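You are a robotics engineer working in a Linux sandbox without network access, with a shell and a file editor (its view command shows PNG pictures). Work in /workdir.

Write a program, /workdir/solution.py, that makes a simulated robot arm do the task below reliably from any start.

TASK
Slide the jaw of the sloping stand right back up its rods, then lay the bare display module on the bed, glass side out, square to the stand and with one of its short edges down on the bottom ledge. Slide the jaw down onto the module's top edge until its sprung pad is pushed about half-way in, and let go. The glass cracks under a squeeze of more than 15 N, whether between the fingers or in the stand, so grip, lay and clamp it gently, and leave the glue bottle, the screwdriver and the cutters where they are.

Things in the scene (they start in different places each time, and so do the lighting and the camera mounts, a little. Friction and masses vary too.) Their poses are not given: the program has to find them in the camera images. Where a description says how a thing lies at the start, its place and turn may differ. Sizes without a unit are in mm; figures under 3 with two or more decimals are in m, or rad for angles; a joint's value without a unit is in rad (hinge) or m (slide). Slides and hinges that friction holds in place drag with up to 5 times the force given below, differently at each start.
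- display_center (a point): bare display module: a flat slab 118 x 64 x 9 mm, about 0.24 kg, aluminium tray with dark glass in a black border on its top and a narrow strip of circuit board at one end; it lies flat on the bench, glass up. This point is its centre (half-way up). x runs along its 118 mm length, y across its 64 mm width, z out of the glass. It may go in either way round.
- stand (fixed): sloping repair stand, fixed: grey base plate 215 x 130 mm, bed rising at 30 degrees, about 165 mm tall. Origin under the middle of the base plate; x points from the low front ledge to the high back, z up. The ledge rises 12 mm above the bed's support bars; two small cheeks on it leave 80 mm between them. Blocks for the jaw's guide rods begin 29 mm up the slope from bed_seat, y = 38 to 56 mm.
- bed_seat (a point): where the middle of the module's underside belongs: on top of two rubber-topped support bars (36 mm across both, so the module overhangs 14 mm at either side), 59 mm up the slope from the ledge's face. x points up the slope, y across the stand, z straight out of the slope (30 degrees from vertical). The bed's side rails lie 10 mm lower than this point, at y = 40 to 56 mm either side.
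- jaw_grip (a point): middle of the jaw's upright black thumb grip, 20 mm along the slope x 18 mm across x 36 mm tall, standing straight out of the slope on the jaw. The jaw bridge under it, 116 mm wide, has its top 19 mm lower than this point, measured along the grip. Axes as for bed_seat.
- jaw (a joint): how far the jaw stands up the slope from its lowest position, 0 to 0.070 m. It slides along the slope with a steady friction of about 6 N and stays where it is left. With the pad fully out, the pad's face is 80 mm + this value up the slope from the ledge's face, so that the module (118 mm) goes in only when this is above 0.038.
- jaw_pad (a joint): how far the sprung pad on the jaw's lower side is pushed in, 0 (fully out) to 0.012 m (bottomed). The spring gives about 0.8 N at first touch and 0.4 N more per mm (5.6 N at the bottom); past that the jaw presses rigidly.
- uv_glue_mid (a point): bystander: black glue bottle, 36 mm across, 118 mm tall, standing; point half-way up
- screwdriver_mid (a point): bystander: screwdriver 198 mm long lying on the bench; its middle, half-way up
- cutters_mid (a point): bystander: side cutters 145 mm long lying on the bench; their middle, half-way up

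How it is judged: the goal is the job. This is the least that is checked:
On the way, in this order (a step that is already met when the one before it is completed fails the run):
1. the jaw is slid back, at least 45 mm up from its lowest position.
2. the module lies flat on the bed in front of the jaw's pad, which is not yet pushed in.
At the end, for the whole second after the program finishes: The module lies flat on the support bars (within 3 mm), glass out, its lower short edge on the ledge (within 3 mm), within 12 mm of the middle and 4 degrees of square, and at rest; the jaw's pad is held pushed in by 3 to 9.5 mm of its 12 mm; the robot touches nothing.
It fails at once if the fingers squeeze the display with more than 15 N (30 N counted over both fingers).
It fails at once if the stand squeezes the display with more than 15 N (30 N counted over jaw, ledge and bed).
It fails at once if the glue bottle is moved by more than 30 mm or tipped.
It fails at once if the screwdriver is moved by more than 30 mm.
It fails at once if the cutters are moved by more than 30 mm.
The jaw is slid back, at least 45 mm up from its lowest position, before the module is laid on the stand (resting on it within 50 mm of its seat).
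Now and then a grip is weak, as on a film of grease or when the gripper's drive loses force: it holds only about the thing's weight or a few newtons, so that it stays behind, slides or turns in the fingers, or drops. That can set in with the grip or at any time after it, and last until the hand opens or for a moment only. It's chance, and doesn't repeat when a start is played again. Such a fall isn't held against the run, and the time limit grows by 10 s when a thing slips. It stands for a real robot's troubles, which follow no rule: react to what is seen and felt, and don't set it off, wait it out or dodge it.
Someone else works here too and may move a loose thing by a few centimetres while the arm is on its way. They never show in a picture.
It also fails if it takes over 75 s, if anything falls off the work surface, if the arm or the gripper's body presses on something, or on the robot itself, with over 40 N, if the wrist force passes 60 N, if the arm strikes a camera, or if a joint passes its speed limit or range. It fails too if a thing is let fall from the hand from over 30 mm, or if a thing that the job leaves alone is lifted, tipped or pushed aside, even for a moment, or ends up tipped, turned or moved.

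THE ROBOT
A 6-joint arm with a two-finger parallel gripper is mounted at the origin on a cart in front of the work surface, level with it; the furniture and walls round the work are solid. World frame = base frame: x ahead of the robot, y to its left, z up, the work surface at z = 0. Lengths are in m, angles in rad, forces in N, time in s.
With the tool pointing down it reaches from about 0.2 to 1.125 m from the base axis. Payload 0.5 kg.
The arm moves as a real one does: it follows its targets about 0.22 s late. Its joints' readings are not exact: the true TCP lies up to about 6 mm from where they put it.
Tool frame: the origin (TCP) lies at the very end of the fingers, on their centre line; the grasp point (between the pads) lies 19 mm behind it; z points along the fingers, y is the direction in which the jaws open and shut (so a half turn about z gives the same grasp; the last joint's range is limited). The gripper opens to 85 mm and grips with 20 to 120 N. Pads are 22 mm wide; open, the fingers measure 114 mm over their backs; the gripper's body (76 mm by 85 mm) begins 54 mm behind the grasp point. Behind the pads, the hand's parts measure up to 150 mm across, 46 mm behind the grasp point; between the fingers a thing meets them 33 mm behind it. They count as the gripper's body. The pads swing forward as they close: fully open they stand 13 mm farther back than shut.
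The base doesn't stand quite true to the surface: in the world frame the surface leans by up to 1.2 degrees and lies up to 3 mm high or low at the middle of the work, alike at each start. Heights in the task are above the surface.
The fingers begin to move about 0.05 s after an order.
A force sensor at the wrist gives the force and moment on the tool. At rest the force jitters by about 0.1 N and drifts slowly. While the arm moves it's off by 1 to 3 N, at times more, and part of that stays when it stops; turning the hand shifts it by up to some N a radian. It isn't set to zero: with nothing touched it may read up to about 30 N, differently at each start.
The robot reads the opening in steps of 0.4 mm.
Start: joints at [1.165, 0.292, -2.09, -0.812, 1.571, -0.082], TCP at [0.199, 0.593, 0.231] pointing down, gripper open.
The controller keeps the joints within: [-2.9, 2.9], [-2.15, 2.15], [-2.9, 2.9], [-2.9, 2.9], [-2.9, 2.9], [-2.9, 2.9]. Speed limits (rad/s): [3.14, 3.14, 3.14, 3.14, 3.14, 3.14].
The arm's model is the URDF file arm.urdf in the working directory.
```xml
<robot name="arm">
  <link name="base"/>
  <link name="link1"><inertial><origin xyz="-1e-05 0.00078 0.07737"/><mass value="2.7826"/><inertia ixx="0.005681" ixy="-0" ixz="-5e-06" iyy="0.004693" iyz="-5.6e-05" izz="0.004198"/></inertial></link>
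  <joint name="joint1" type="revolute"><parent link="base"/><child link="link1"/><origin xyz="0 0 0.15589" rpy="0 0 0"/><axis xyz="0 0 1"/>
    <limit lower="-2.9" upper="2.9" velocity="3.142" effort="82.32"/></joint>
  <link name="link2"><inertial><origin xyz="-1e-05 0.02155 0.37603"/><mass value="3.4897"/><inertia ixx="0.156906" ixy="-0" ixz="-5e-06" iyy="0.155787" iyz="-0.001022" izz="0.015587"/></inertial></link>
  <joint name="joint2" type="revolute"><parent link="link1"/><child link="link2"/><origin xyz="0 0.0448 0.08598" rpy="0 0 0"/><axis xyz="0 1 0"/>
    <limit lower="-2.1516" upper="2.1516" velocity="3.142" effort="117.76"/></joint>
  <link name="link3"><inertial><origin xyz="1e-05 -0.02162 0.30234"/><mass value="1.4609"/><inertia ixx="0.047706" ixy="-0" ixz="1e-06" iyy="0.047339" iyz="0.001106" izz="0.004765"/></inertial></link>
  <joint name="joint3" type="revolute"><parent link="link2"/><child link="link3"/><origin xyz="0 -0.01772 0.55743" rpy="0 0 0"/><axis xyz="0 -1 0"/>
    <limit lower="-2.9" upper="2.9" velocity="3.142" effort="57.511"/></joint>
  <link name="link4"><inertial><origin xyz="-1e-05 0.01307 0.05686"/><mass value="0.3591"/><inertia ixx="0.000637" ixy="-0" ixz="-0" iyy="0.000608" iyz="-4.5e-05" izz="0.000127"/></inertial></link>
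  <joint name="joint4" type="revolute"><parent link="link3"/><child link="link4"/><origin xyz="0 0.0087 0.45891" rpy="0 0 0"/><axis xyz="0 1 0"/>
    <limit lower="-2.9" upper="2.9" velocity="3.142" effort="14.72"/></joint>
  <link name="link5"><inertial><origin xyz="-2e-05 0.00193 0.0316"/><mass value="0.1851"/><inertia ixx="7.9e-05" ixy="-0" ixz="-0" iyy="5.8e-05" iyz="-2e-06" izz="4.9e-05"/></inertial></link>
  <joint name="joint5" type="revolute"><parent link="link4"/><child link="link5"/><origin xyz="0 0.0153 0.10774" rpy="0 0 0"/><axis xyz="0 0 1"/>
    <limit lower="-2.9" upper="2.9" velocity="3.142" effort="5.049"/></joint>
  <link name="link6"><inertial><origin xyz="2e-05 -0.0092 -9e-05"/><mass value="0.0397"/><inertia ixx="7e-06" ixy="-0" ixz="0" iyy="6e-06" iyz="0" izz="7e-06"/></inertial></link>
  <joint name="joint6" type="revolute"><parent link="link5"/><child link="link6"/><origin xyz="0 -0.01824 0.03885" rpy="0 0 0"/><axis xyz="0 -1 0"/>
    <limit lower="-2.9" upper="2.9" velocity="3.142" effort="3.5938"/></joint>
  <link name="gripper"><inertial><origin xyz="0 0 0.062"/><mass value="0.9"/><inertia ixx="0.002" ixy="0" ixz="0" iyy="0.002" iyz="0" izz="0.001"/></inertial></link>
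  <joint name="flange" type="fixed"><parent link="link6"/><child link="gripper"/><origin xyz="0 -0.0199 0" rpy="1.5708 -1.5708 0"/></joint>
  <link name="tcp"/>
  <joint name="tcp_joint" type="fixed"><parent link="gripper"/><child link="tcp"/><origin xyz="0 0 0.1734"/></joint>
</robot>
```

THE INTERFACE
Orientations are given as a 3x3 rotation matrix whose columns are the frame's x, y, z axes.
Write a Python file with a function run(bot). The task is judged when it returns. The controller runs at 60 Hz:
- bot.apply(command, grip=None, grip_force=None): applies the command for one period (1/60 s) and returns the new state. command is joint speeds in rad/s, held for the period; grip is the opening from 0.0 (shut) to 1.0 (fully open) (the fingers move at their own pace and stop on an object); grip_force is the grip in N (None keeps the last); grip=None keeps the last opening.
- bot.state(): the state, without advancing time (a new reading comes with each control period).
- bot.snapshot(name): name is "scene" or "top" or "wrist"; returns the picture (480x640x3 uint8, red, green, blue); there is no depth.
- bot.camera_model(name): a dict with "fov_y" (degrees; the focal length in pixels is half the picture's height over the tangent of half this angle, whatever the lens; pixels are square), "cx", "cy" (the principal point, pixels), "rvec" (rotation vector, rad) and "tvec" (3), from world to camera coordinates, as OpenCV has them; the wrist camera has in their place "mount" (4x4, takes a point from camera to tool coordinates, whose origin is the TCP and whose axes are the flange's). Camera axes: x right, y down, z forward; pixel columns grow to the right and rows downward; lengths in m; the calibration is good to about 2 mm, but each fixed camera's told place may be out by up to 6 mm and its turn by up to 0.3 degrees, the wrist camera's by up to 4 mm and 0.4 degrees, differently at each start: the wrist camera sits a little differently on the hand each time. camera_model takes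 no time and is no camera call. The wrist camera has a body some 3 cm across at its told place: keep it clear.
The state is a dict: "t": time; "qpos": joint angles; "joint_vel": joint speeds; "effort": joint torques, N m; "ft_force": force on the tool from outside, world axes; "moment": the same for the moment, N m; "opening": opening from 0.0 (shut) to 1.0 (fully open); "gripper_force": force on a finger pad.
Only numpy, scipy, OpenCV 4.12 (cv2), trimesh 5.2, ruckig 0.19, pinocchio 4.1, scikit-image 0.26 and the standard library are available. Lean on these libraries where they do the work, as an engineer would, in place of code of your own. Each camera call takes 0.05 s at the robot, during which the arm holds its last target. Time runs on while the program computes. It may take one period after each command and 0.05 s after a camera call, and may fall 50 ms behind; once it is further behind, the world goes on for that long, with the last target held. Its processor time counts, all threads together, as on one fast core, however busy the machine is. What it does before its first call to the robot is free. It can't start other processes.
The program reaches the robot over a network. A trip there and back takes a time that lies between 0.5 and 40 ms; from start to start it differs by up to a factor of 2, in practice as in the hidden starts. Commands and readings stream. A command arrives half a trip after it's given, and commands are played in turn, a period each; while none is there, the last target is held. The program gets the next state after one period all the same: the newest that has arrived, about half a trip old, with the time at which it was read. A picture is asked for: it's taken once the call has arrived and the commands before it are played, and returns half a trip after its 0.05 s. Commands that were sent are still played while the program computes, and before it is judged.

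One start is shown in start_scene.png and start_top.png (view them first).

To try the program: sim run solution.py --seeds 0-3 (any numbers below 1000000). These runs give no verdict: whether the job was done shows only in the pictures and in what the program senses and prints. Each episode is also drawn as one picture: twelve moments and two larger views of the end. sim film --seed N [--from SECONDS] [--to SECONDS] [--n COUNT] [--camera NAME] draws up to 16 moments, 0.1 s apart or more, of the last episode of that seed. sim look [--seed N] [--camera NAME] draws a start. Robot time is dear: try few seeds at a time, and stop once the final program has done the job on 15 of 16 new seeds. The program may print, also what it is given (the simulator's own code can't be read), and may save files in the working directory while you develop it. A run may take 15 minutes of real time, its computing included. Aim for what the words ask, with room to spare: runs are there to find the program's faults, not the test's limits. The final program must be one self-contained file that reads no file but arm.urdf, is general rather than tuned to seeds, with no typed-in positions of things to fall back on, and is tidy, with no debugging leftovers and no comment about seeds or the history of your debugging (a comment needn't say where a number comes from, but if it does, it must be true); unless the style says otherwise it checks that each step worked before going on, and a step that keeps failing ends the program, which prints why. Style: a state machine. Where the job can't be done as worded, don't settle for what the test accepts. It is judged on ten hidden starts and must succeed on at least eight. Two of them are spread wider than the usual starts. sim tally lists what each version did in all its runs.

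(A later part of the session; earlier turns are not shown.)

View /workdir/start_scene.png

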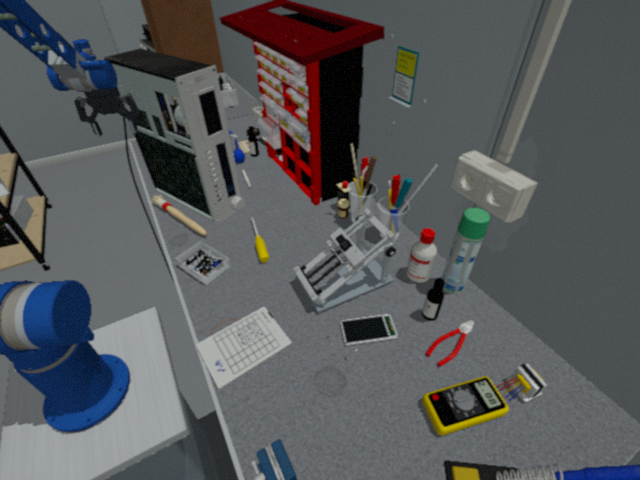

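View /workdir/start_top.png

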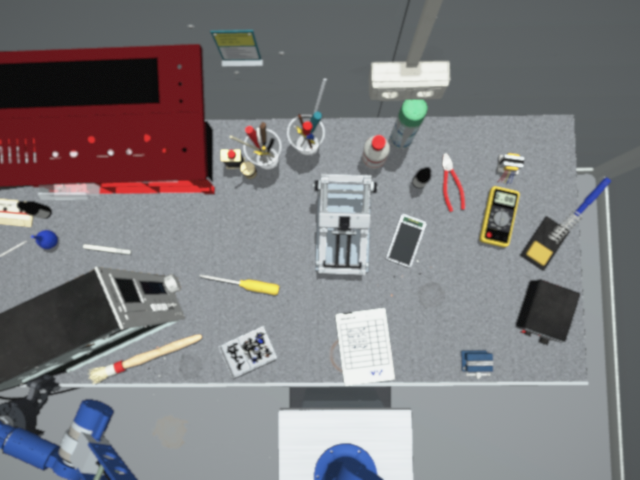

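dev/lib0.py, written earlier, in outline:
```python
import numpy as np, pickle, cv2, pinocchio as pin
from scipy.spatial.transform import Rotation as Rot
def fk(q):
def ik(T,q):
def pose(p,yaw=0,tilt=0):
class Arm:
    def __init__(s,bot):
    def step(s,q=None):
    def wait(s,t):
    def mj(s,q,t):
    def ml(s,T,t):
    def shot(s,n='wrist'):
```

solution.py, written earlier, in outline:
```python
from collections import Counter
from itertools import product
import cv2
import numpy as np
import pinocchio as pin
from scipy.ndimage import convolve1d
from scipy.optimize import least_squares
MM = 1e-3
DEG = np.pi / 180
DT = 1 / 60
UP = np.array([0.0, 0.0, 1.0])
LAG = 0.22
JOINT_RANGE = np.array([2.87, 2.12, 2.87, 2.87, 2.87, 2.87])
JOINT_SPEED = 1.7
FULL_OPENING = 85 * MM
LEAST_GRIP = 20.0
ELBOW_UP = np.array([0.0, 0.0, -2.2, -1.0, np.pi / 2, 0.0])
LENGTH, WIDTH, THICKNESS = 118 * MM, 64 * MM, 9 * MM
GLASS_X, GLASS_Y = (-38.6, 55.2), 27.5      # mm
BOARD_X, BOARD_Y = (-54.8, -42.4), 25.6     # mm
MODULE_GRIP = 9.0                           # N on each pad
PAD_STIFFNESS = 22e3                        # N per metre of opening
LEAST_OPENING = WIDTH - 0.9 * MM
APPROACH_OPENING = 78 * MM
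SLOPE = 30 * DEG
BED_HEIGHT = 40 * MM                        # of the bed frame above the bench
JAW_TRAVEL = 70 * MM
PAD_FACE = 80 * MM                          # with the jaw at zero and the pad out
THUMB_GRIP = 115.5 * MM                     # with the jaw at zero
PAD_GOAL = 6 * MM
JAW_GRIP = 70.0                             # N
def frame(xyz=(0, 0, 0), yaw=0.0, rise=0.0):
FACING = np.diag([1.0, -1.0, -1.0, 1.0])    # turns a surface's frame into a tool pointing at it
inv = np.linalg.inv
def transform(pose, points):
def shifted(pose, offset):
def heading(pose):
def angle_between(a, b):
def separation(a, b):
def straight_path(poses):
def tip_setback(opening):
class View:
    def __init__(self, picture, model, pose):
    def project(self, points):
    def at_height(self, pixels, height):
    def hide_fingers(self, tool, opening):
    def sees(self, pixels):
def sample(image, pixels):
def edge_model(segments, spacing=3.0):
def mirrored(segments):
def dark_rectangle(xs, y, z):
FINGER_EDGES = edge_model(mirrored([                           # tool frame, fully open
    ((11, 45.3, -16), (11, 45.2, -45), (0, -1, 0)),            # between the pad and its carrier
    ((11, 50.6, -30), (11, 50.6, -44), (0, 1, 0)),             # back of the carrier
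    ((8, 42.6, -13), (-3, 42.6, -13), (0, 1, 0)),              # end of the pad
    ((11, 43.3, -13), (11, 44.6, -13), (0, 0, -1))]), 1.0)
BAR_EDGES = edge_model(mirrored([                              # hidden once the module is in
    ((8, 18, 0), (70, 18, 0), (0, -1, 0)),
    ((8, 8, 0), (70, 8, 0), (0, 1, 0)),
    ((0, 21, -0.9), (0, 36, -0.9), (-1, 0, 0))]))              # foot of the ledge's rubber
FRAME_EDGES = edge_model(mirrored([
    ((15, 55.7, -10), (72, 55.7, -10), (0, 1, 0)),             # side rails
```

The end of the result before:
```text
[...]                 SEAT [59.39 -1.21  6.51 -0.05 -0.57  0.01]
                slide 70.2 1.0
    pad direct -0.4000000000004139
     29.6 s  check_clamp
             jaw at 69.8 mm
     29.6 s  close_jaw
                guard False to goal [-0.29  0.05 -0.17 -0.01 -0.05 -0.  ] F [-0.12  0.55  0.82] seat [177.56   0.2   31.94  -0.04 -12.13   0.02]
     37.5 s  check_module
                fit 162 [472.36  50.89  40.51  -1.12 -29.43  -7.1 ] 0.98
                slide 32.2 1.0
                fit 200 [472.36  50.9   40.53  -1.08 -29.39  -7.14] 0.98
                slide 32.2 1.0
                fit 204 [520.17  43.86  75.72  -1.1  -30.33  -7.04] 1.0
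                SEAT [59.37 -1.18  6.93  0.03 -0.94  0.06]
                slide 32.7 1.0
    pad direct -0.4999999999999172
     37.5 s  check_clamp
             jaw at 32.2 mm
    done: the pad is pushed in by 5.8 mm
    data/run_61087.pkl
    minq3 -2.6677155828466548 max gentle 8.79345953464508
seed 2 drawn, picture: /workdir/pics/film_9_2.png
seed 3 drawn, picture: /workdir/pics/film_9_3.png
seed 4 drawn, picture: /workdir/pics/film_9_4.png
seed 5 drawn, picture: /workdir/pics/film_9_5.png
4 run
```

```bash
cd /workdir; cat > dev/ov.py <<'E'
import sys,time,pickle;sys.path.insert(0,'.');sys.path.insert(0,'dev')
from solution import *
from lib0 import fk
def load(f,i):
    l,s=pickle.load(open(f,'rb'));x=s[i];tool=fk(x['st']['qpos']);v=View(x['im'],x['m'],tool@x['mount']);v.hide_fingers(tool,x['st']['opening']*.085);return v,s
if __name__=='__main__':
  out=[]
  for a in sys.argv[1:]:
    f,i=a.split(':');i=int(i);v,s=load(f'data/run_{f}.pkl',i);m=s[i+1]['module']
    im=cv2.resize(s[i]['im'][...,::-1],None,fx=3,fy=3,interpolation=cv2.INTER_CUBIC);P=v.project(transform(m,MODULE_EDGES[:,0]))
    for p,ok in zip(P,v.sees(P)):cv2.circle(im,tuple((p*3+1).round().astype(int)),1,(0,0,255) if ok else (255,0,0),-1)
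    y=int(np.clip(P[:,1].mean()*3-450,0,540));x=int(np.clip(P[:,0].mean()*3-400,0,1120));out.append(im[y:y+900,x:x+800])
  cv2.imwrite('m.png',np.vstack([np.hstack(out[:2]),np.hstack(out[2:])]))
E
python dev/ov.py 70228:5 70228:6 59810:7 62253:7
```

View /workdir/m.png

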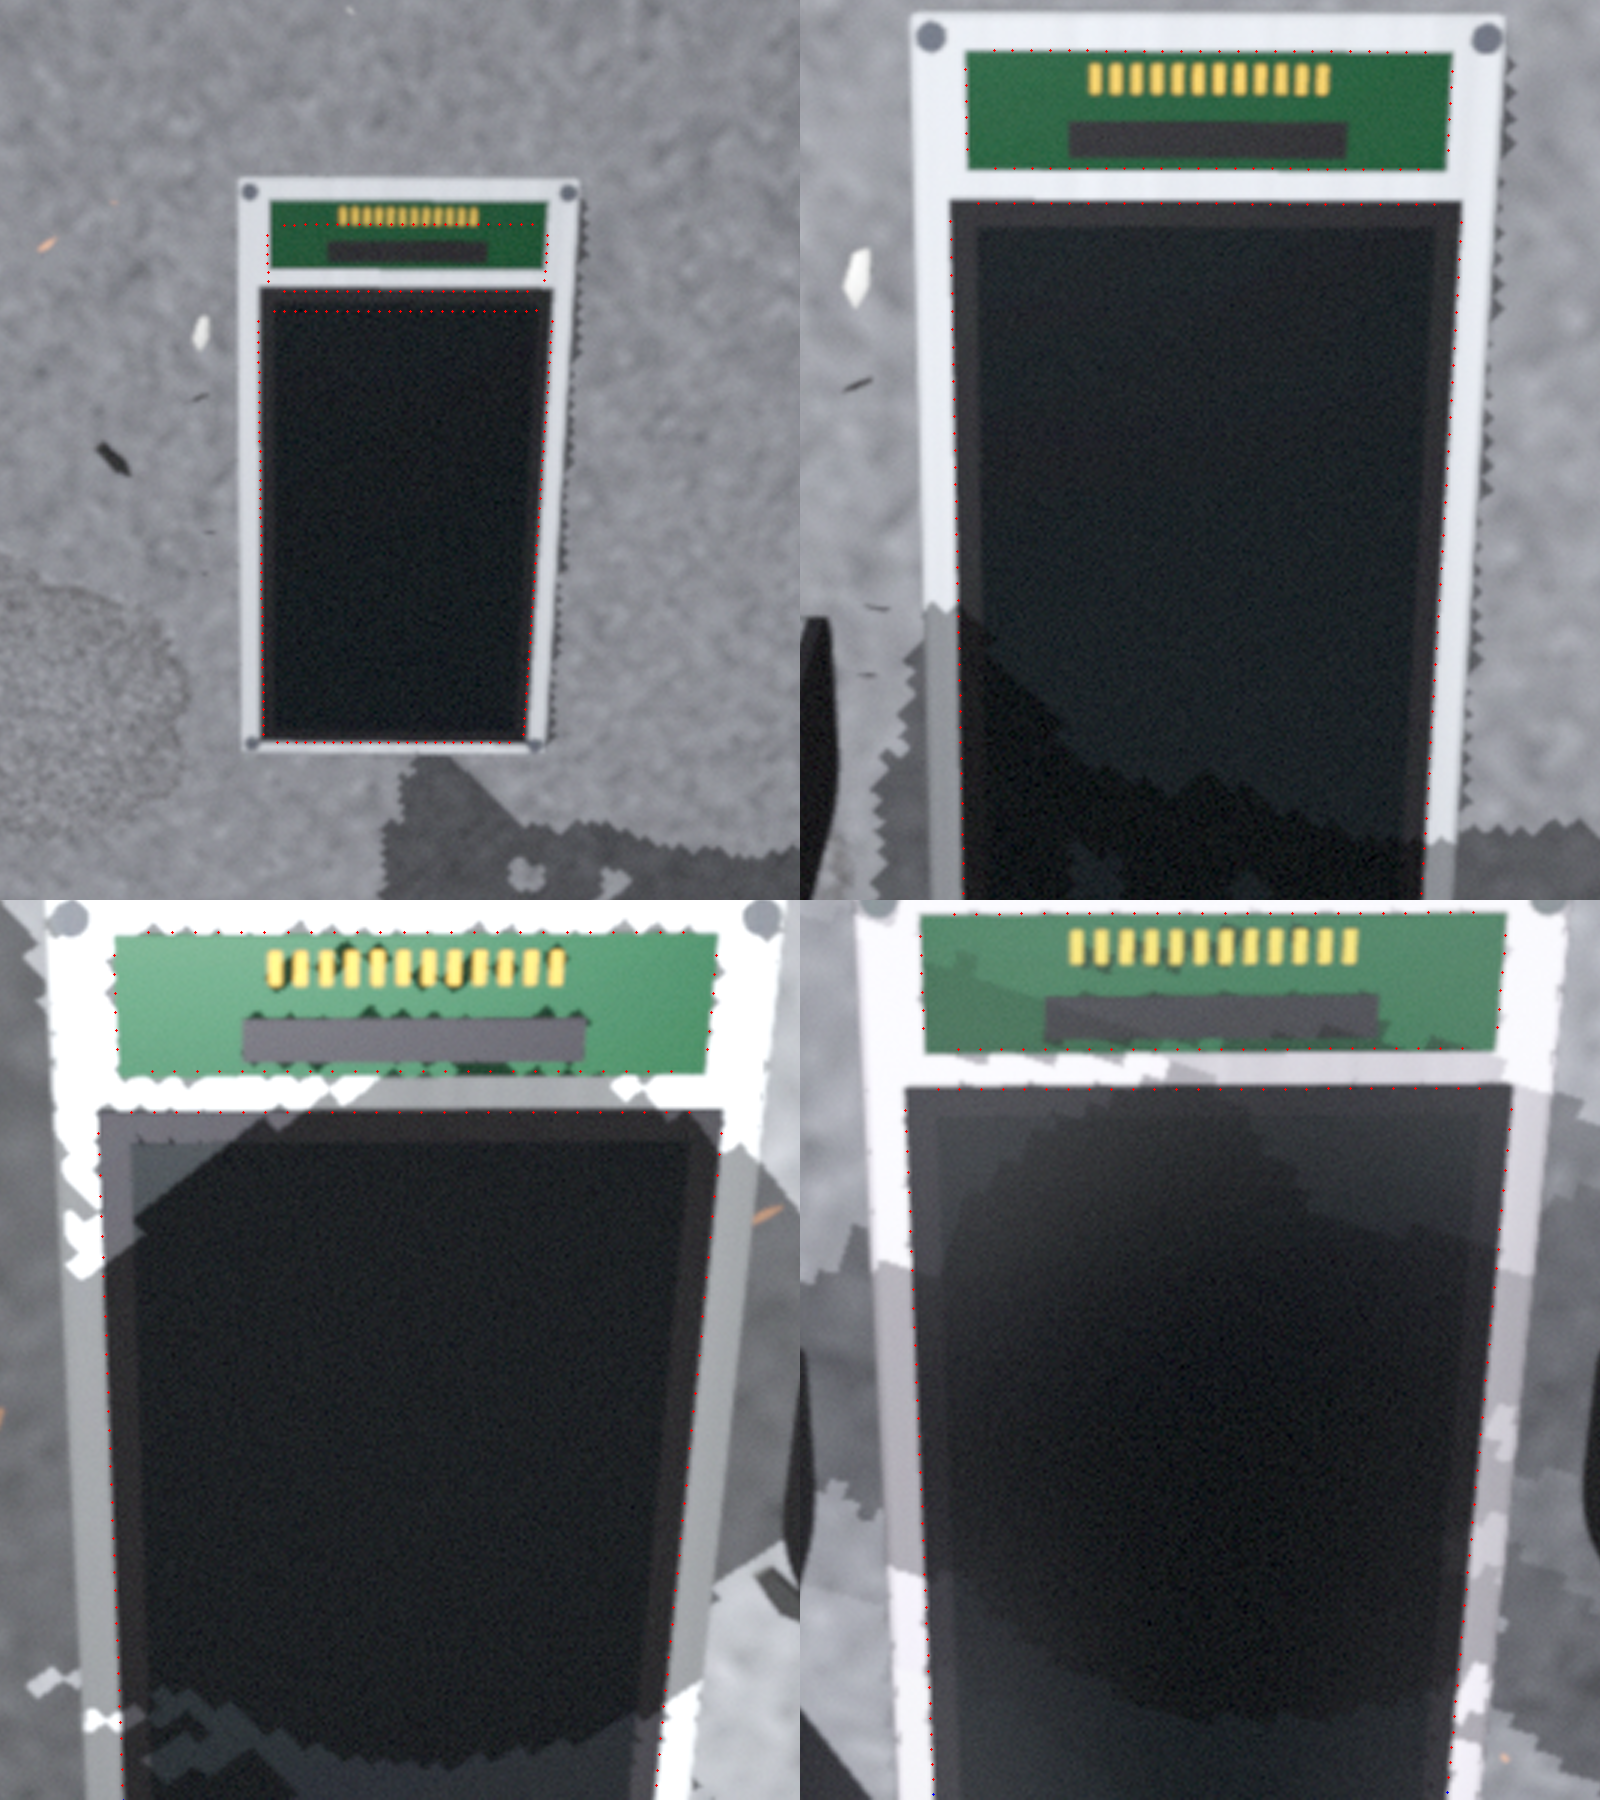

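```bash
cd /workdir; cat > dev/ba2.py <<'E'
from ov import *
import glob
from scipy.sparse import lil_matrix
np.set_printoptions(precision=2,suppress=True,linewidth=200)
D0=dict(g0=-38.6,g1=55.2,gy=27.5,b0=-54.8,b1=-42.2,by=25.6,bo=18,bi=8,lz=-.9,ro=55.7,ri=40.3,rx=-2.9,ax=-16.3,kx=88,fx=127.6,fy=13,jb=131.7,jf=99,jy=57.5,px=82)
def em(seg,n=8):
    u=np.linspace(0,1,n)[:,None];return np.concatenate([np.stack([(a+u*(b-a))*MM,np.tile((b-a)/np.linalg.norm(b-a),(n,1)),np.tile(c,(n,1))],1) for a,b,c in seg])
def models(d):
    M=np.concatenate([em(dark_rectangle((d['g0'],d['g1']),d['gy'],4.5),14),em(dark_rectangle((d['b0'],d['b1']),d['by'],4.5),6)])
    B=em(mirrored([((8,d['bo'],0),(70,d['bo'],0),(0,-1,0)),((8,d['bi'],0),(70,d['bi'],0),(0,1,0)),((0,21,d['lz']),(0,36,d['lz']),(-1,0,0))]))
    F=em(mirrored([((15,d['ro'],-10),(72,d['ro'],-10),(0,1,0)),((15,d['ri'],-10),(72,d['ri'],-10),(0,-1,0)),((d['rx'],1,11.5),(d['rx'],40,11.5),(1,0,0)),((d['ax'],1,12),(d['ax'],50,12),(-1,0,0)),((d['kx'],41,9.9),(d['kx'],53,9.9),(-1,0,0))]))
    J=em(mirrored([((d['fx'],1,19.7),(d['fx'],10,19.7),(-1,0,0)),((119,d['fy'],19.7),(126,d['fy'],19.7),(0,-1,0)),((d['jb'],1,17),(d['jb'],36,17),(1,0,0)),((d['jf'],20,17),(d['jf'],54,17),(-1,0,0)),((103,d['jy'],17),(128,d['jy'],17),(0,1,0))]),6)
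    P=em(mirrored([((d['px'],1,13.3),(d['px'],25,13.3),(-1,0,0))]))
    return M,B,F,J,P
def dT(p):return pin.SE3(pin.exp3(p[3:6]*DEG),p[:3]*MM).homogeneous
runs=[]
x0=list(D0.values());w=[.05]*len(x0)
def var(v,s):
    x0.extend(v);w.extend(1/np.broadcast_to(s,len(v)));return slice(len(x0)-len(v),len(x0))
fr=[]
for f in sorted(glob.glob('data/run_*.pkl')):
    s=load(f,2)[1];n=len(s);bed=s[-1]['bed'];mod=s[7]['module'];seat=inv(bed)@s[-1]['module']
    r=dict(bed=bed,mod=mod,mv=var([0]*6,[.3]*3+[.3]*3),k=var([0],5),bv=var([0]*6,5),ov=var([0]*6,5),sv=var([seat[1,3]*1e3,heading(seat)/DEG],3),j0=var([s[4]['jaw']*1e3],3),j1=var([32.2],3),f=f);runs.append(r)
    for i,kind in[(2,'a'),(3,'a'),(4,'b'),(5,'m'),(6,'m'),(7,'m'),(n-2,'c'),(n-1,'d')]:
        v=load(f,i)[0];fr.append(dict(r=r,v=v,pose=v.pose.copy(),kind=kind,pv=var([0]*6,[.4]*3+[.05]*3)))
x0=np.array(x0,float);w=np.array(w);x=x0.copy()
def scene(F_,x,ms):
    r=F_['r'];M,B,F,J,P=ms;k=F_['kind'];bed=r['bed']@dT(x[r['bv']])
    def W(T,E):return np.stack([transform(T,E[:,0]),E[:,1]@T[:3,:3].T,E[:,2]@T[:3,:3].T],1)
    if k=='m':return W(r['mod']@dT(x[r['ov']]),M)
    j=dict(a=x[r['j0']][0],b=70,c=70,d=x[r['j1']][0])[k]*MM;y,yaw=x[r['sv']]
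    return np.concatenate([W(bed,F),W(bed@frame((j,0,0)),J),W(bed@frame((38*MM if k=='d' else j,0,0)),P),W(bed,B) if k in'ab' else W(bed@frame((.059,y*MM,.0045),yaw*DEG),M)])
def setcam(F_,x):
    v=F_['v'];v.pose=F_['pose']@dT(x[F_['r']['mv']])@dT(x[F_['pv']]);k=x[F_['r']['k']][0]*.01
    def pr(points):
        l=(points-v.pose[:3,3])@v.pose[:3,:3];u=l[...,:2]/l[...,2:];return u*(1+k*(u**2).sum(-1,keepdims=True))*v.focal+v.centre
    v.project=pr;return v
for reach in(7,4,2.5,2):
    ms=models(dict(zip(D0,x)))
    for F_ in fr:F_['o']=find_edges(setcam(F_,x),np.eye(4),scene(F_,x,ms),reach)
    def res(x):
        ms=models(dict(zip(D0,x)))
        return np.concatenate([((setcam(F_,x).project(scene(F_,x,ms)[:,0])-F_['o'][0])*F_['o'][1]).sum(1)[F_['o'][2]] for F_ in fr]+[(x-x0)*w])
    S=lil_matrix((len(res(x)),len(x)));a=0
    for F_ in fr:
        b=a+F_['o'][2].sum();S[a:b,:len(D0)]=1;S[a:b,F_['pv']]=1
        for k in('mv','k','bv','ov','sv','j0','j1'):S[a:b,F_['r'][k]]=1
        a=b
    for i in range(len(x)):S[a+i,i]=1
    from scipy.optimize._numdiff import approx_derivative,group_columns
    g=group_columns(S)
    for it in range(4):
        r=res(x);J=approx_derivative(res,x,method='2-point',abs_step=1e-4,sparsity=(S.tocsr(),g)).toarray();ww=np.ones(len(r));ww[:a]=1/(1+(r[:a]/(reach/5))**2)
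        x=x-np.linalg.solve(J.T@(J*ww[:,None]),J.T@(r*ww))
    print(np.median(abs(res(x)[:a])))
print({k:round(float(v),2) for k,v in zip(D0,x)})
for r in runs:
    b=r['bed']@dT(x[r['bv']]);m=r['mod']@dT(x[r['ov']]);up=(b@frame(rise=-SLOPE))[:3,2]
    print(r['f'],*[x[r[k]] for k in('mv','k','bv','ov','j0','j1')],'up',up[:2]/DEG,m[:2,2]/DEG)
E
cd dev; cd ..; PYTHONPATH=dev python dev/ba2.py
```

```text
Traceback (most recent call last):
  File "/workdir/dev/ba2.py", line 1, in <module>
    from ov import *
  File "/workdir/dev/ov.py", line 2, in <module>
    from solution import *
  File "/workdir/solution.py", line 16, in <module>
    import cv2
ModuleNotFoundError: No module named 'cv2'
```

```bash
cd /workdir; python dev/ba2.py
```

```text
0.1625277090457692
0.17876385077264614
0.11581712400057187
0.185313041619562
{'g0': -38.63, 'g1': 55.46, 'gy': 27.64, 'b0': -54.55, 'b1': -41.89, 'by': 25.63, 'bo': 17.74, 'bi': 8.01, 'lz': -2.21, 'ro': 55.4, 'ri': 40.02, 'rx': -1.89, 'ax': -15.43, 'kx': 88.92, 'fx': 128.1, 'fy': 12.84, 'jb': 131.95, 'jf': 99.55, 'jy': 57.07, 'px': 82.76}
data/run_58351.pkl [ 0.01  0.05 -0.02  0.38 -0.07 -0.17] [0.71] [ 1.22  0.01 -0.62  0.1  -0.61  0.16] [ 0.46  0.08 -1.37  0.01 -0.05  0.15] [7.26] [32.35] up [-0.1   0.94] [-0.41  0.62]
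data/run_59810.pkl [ 0.    0.05 -0.03  0.25 -0.18 -0.09] [1.35] [ 0.34  0.77 -0.28  0.19 -0.33  0.04] [-0.49 -0.37 -1.27 -0.29  0.05  0.  ] [2.54] [32.24] up [0.09 0.92] [-0.19  0.52]
data/run_61087.pkl [ 0.01  0.02 -0.01  0.25 -0.36 -0.25] [0.11] [ 0.61  1.5  -0.12  0.43 -0.4   0.17] [ 0.04  0.96 -1.06  0.46  0.01  0.  ] [1.49] [32.42] up [-0.06  0.71] [-0.02  0.74]
data/run_62253.pkl [ 0.02  0.03 -0.04  0.17 -0.53 -0.29] [1.35] [ 0.09  2.25 -0.24  0.63 -0.32  0.1 ] [-0.56 -1.42 -0.97 -0.56  0.02  0.08] [13.72] [32.13] up [0.14 0.71] [-0.16  1.  ]
data/run_70228.pkl [-0.01  0.05 -0.    0.33 -0.08 -0.09] [-0.] [ 0.78  0.08 -0.62  0.06 -0.48  0.04] [-0.82 -0.13 -1.22  0.09 -0.06  0.07] [13.44] [32.74] up [-0.34  1.06] [-0.32  0.66]
```

```bash
cd /workdir; python - <<'E'
s=open('dev/ba2.py').read()
s=s.replace("px=82)","px=82,z0=0,z1=-10,z2=11.5,z3=9.9,z4=19.7,z5=17)")
i=s.index("    B=em(");j=s.index("    P=em(");b=s[i:j]
b=b.replace("'],0)","'],d['z0'])").replace(",-10)",",d['z1'])").replace(",11.5)",",d['z2'])").replace(",12)",",d['z2']+.5)").replace(",9.9)",",d['z3'])").replace(",19.7)",",d['z4'])").replace(",17)",",d['z5'])")
s=s[:i]+b+s[j:]
s=s.replace("w=[.05]*len(x0)","w=[dict(gy=1000,kx=10,z0=3,z1=3,z2=3,z3=3,z4=3,z5=3).get(k,.05) for k in D0]").replace("k=var([0],5)","k=var([0],.5)")
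open('dev/ba2.py','w').write(s)
E
python dev/ba2.py
```

```text
0.1577086882937598
0.17842976931068946
0.11470003089297069
0.17835327463162373
{'g0': -38.45, 'g1': 55.2, 'gy': 27.5, 'b0': -54.29, 'b1': -41.69, 'by': 25.52, 'bo': 17.66, 'bi': 7.98, 'lz': -2.49, 'ro': 55.16, 'ri': 39.84, 'rx': -1.76, 'ax': -15.26, 'kx': 88.25, 'fx': 127.48, 'fy': 12.77, 'jb': 131.24, 'jf': 98.91, 'jy': 56.99, 'px': 82.31, 'z0': -0.04, 'z1': -9.98, 'z2': 11.33, 'z3': 8.88, 'z4': 19.83, 'z5': 16.4}
data/run_58351.pkl [ 0.01  0.05 -0.    0.38 -0.06 -0.17] [0.11] [ 1.88  0.03  0.62  0.08 -0.55  0.16] [ 0.85  0.1  -0.49  0.01  0.07  0.15] [7.47] [32.44] up [-0.04  0.98] [-0.32  0.71]
data/run_59810.pkl [ 0.    0.06 -0.01  0.25 -0.19 -0.09] [0.26] [ 0.99  0.88  1.03  0.2  -0.25  0.04] [-0.86 -0.42 -0.35 -0.29 -0.11  0.  ] [2.79] [32.39] up [0.17 0.91] [-0.08  0.64]
data/run_61087.pkl [ 0.02  0.05  0.03  0.27 -0.36 -0.23] [-0.09] [ 1.28  1.55  0.94  0.42 -0.37  0.16] [ 0.59  1.   -0.31  0.45 -0.    0.01] [1.74] [32.53] up [-0.03  0.71] [-0.02  0.76]
data/run_62253.pkl [ 0.02  0.03 -0.01  0.16 -0.53 -0.28] [0.28] [ 0.76  2.34  1.17  0.63 -0.26  0.08] [-0.93 -1.48 -0.04 -0.55 -0.11  0.07] [13.92] [32.24] up [0.19 0.68] [-0.1   0.88]
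data/run_70228.pkl [-0.    0.05  0.02  0.33 -0.08 -0.08] [-0.06] [ 1.36  0.13  0.44  0.04 -0.44  0.02] [-1.16 -0.18 -0.41  0.07 -0.13  0.06] [13.69] [32.94] up [-0.29  1.05] [-0.25  0.7 ]
```

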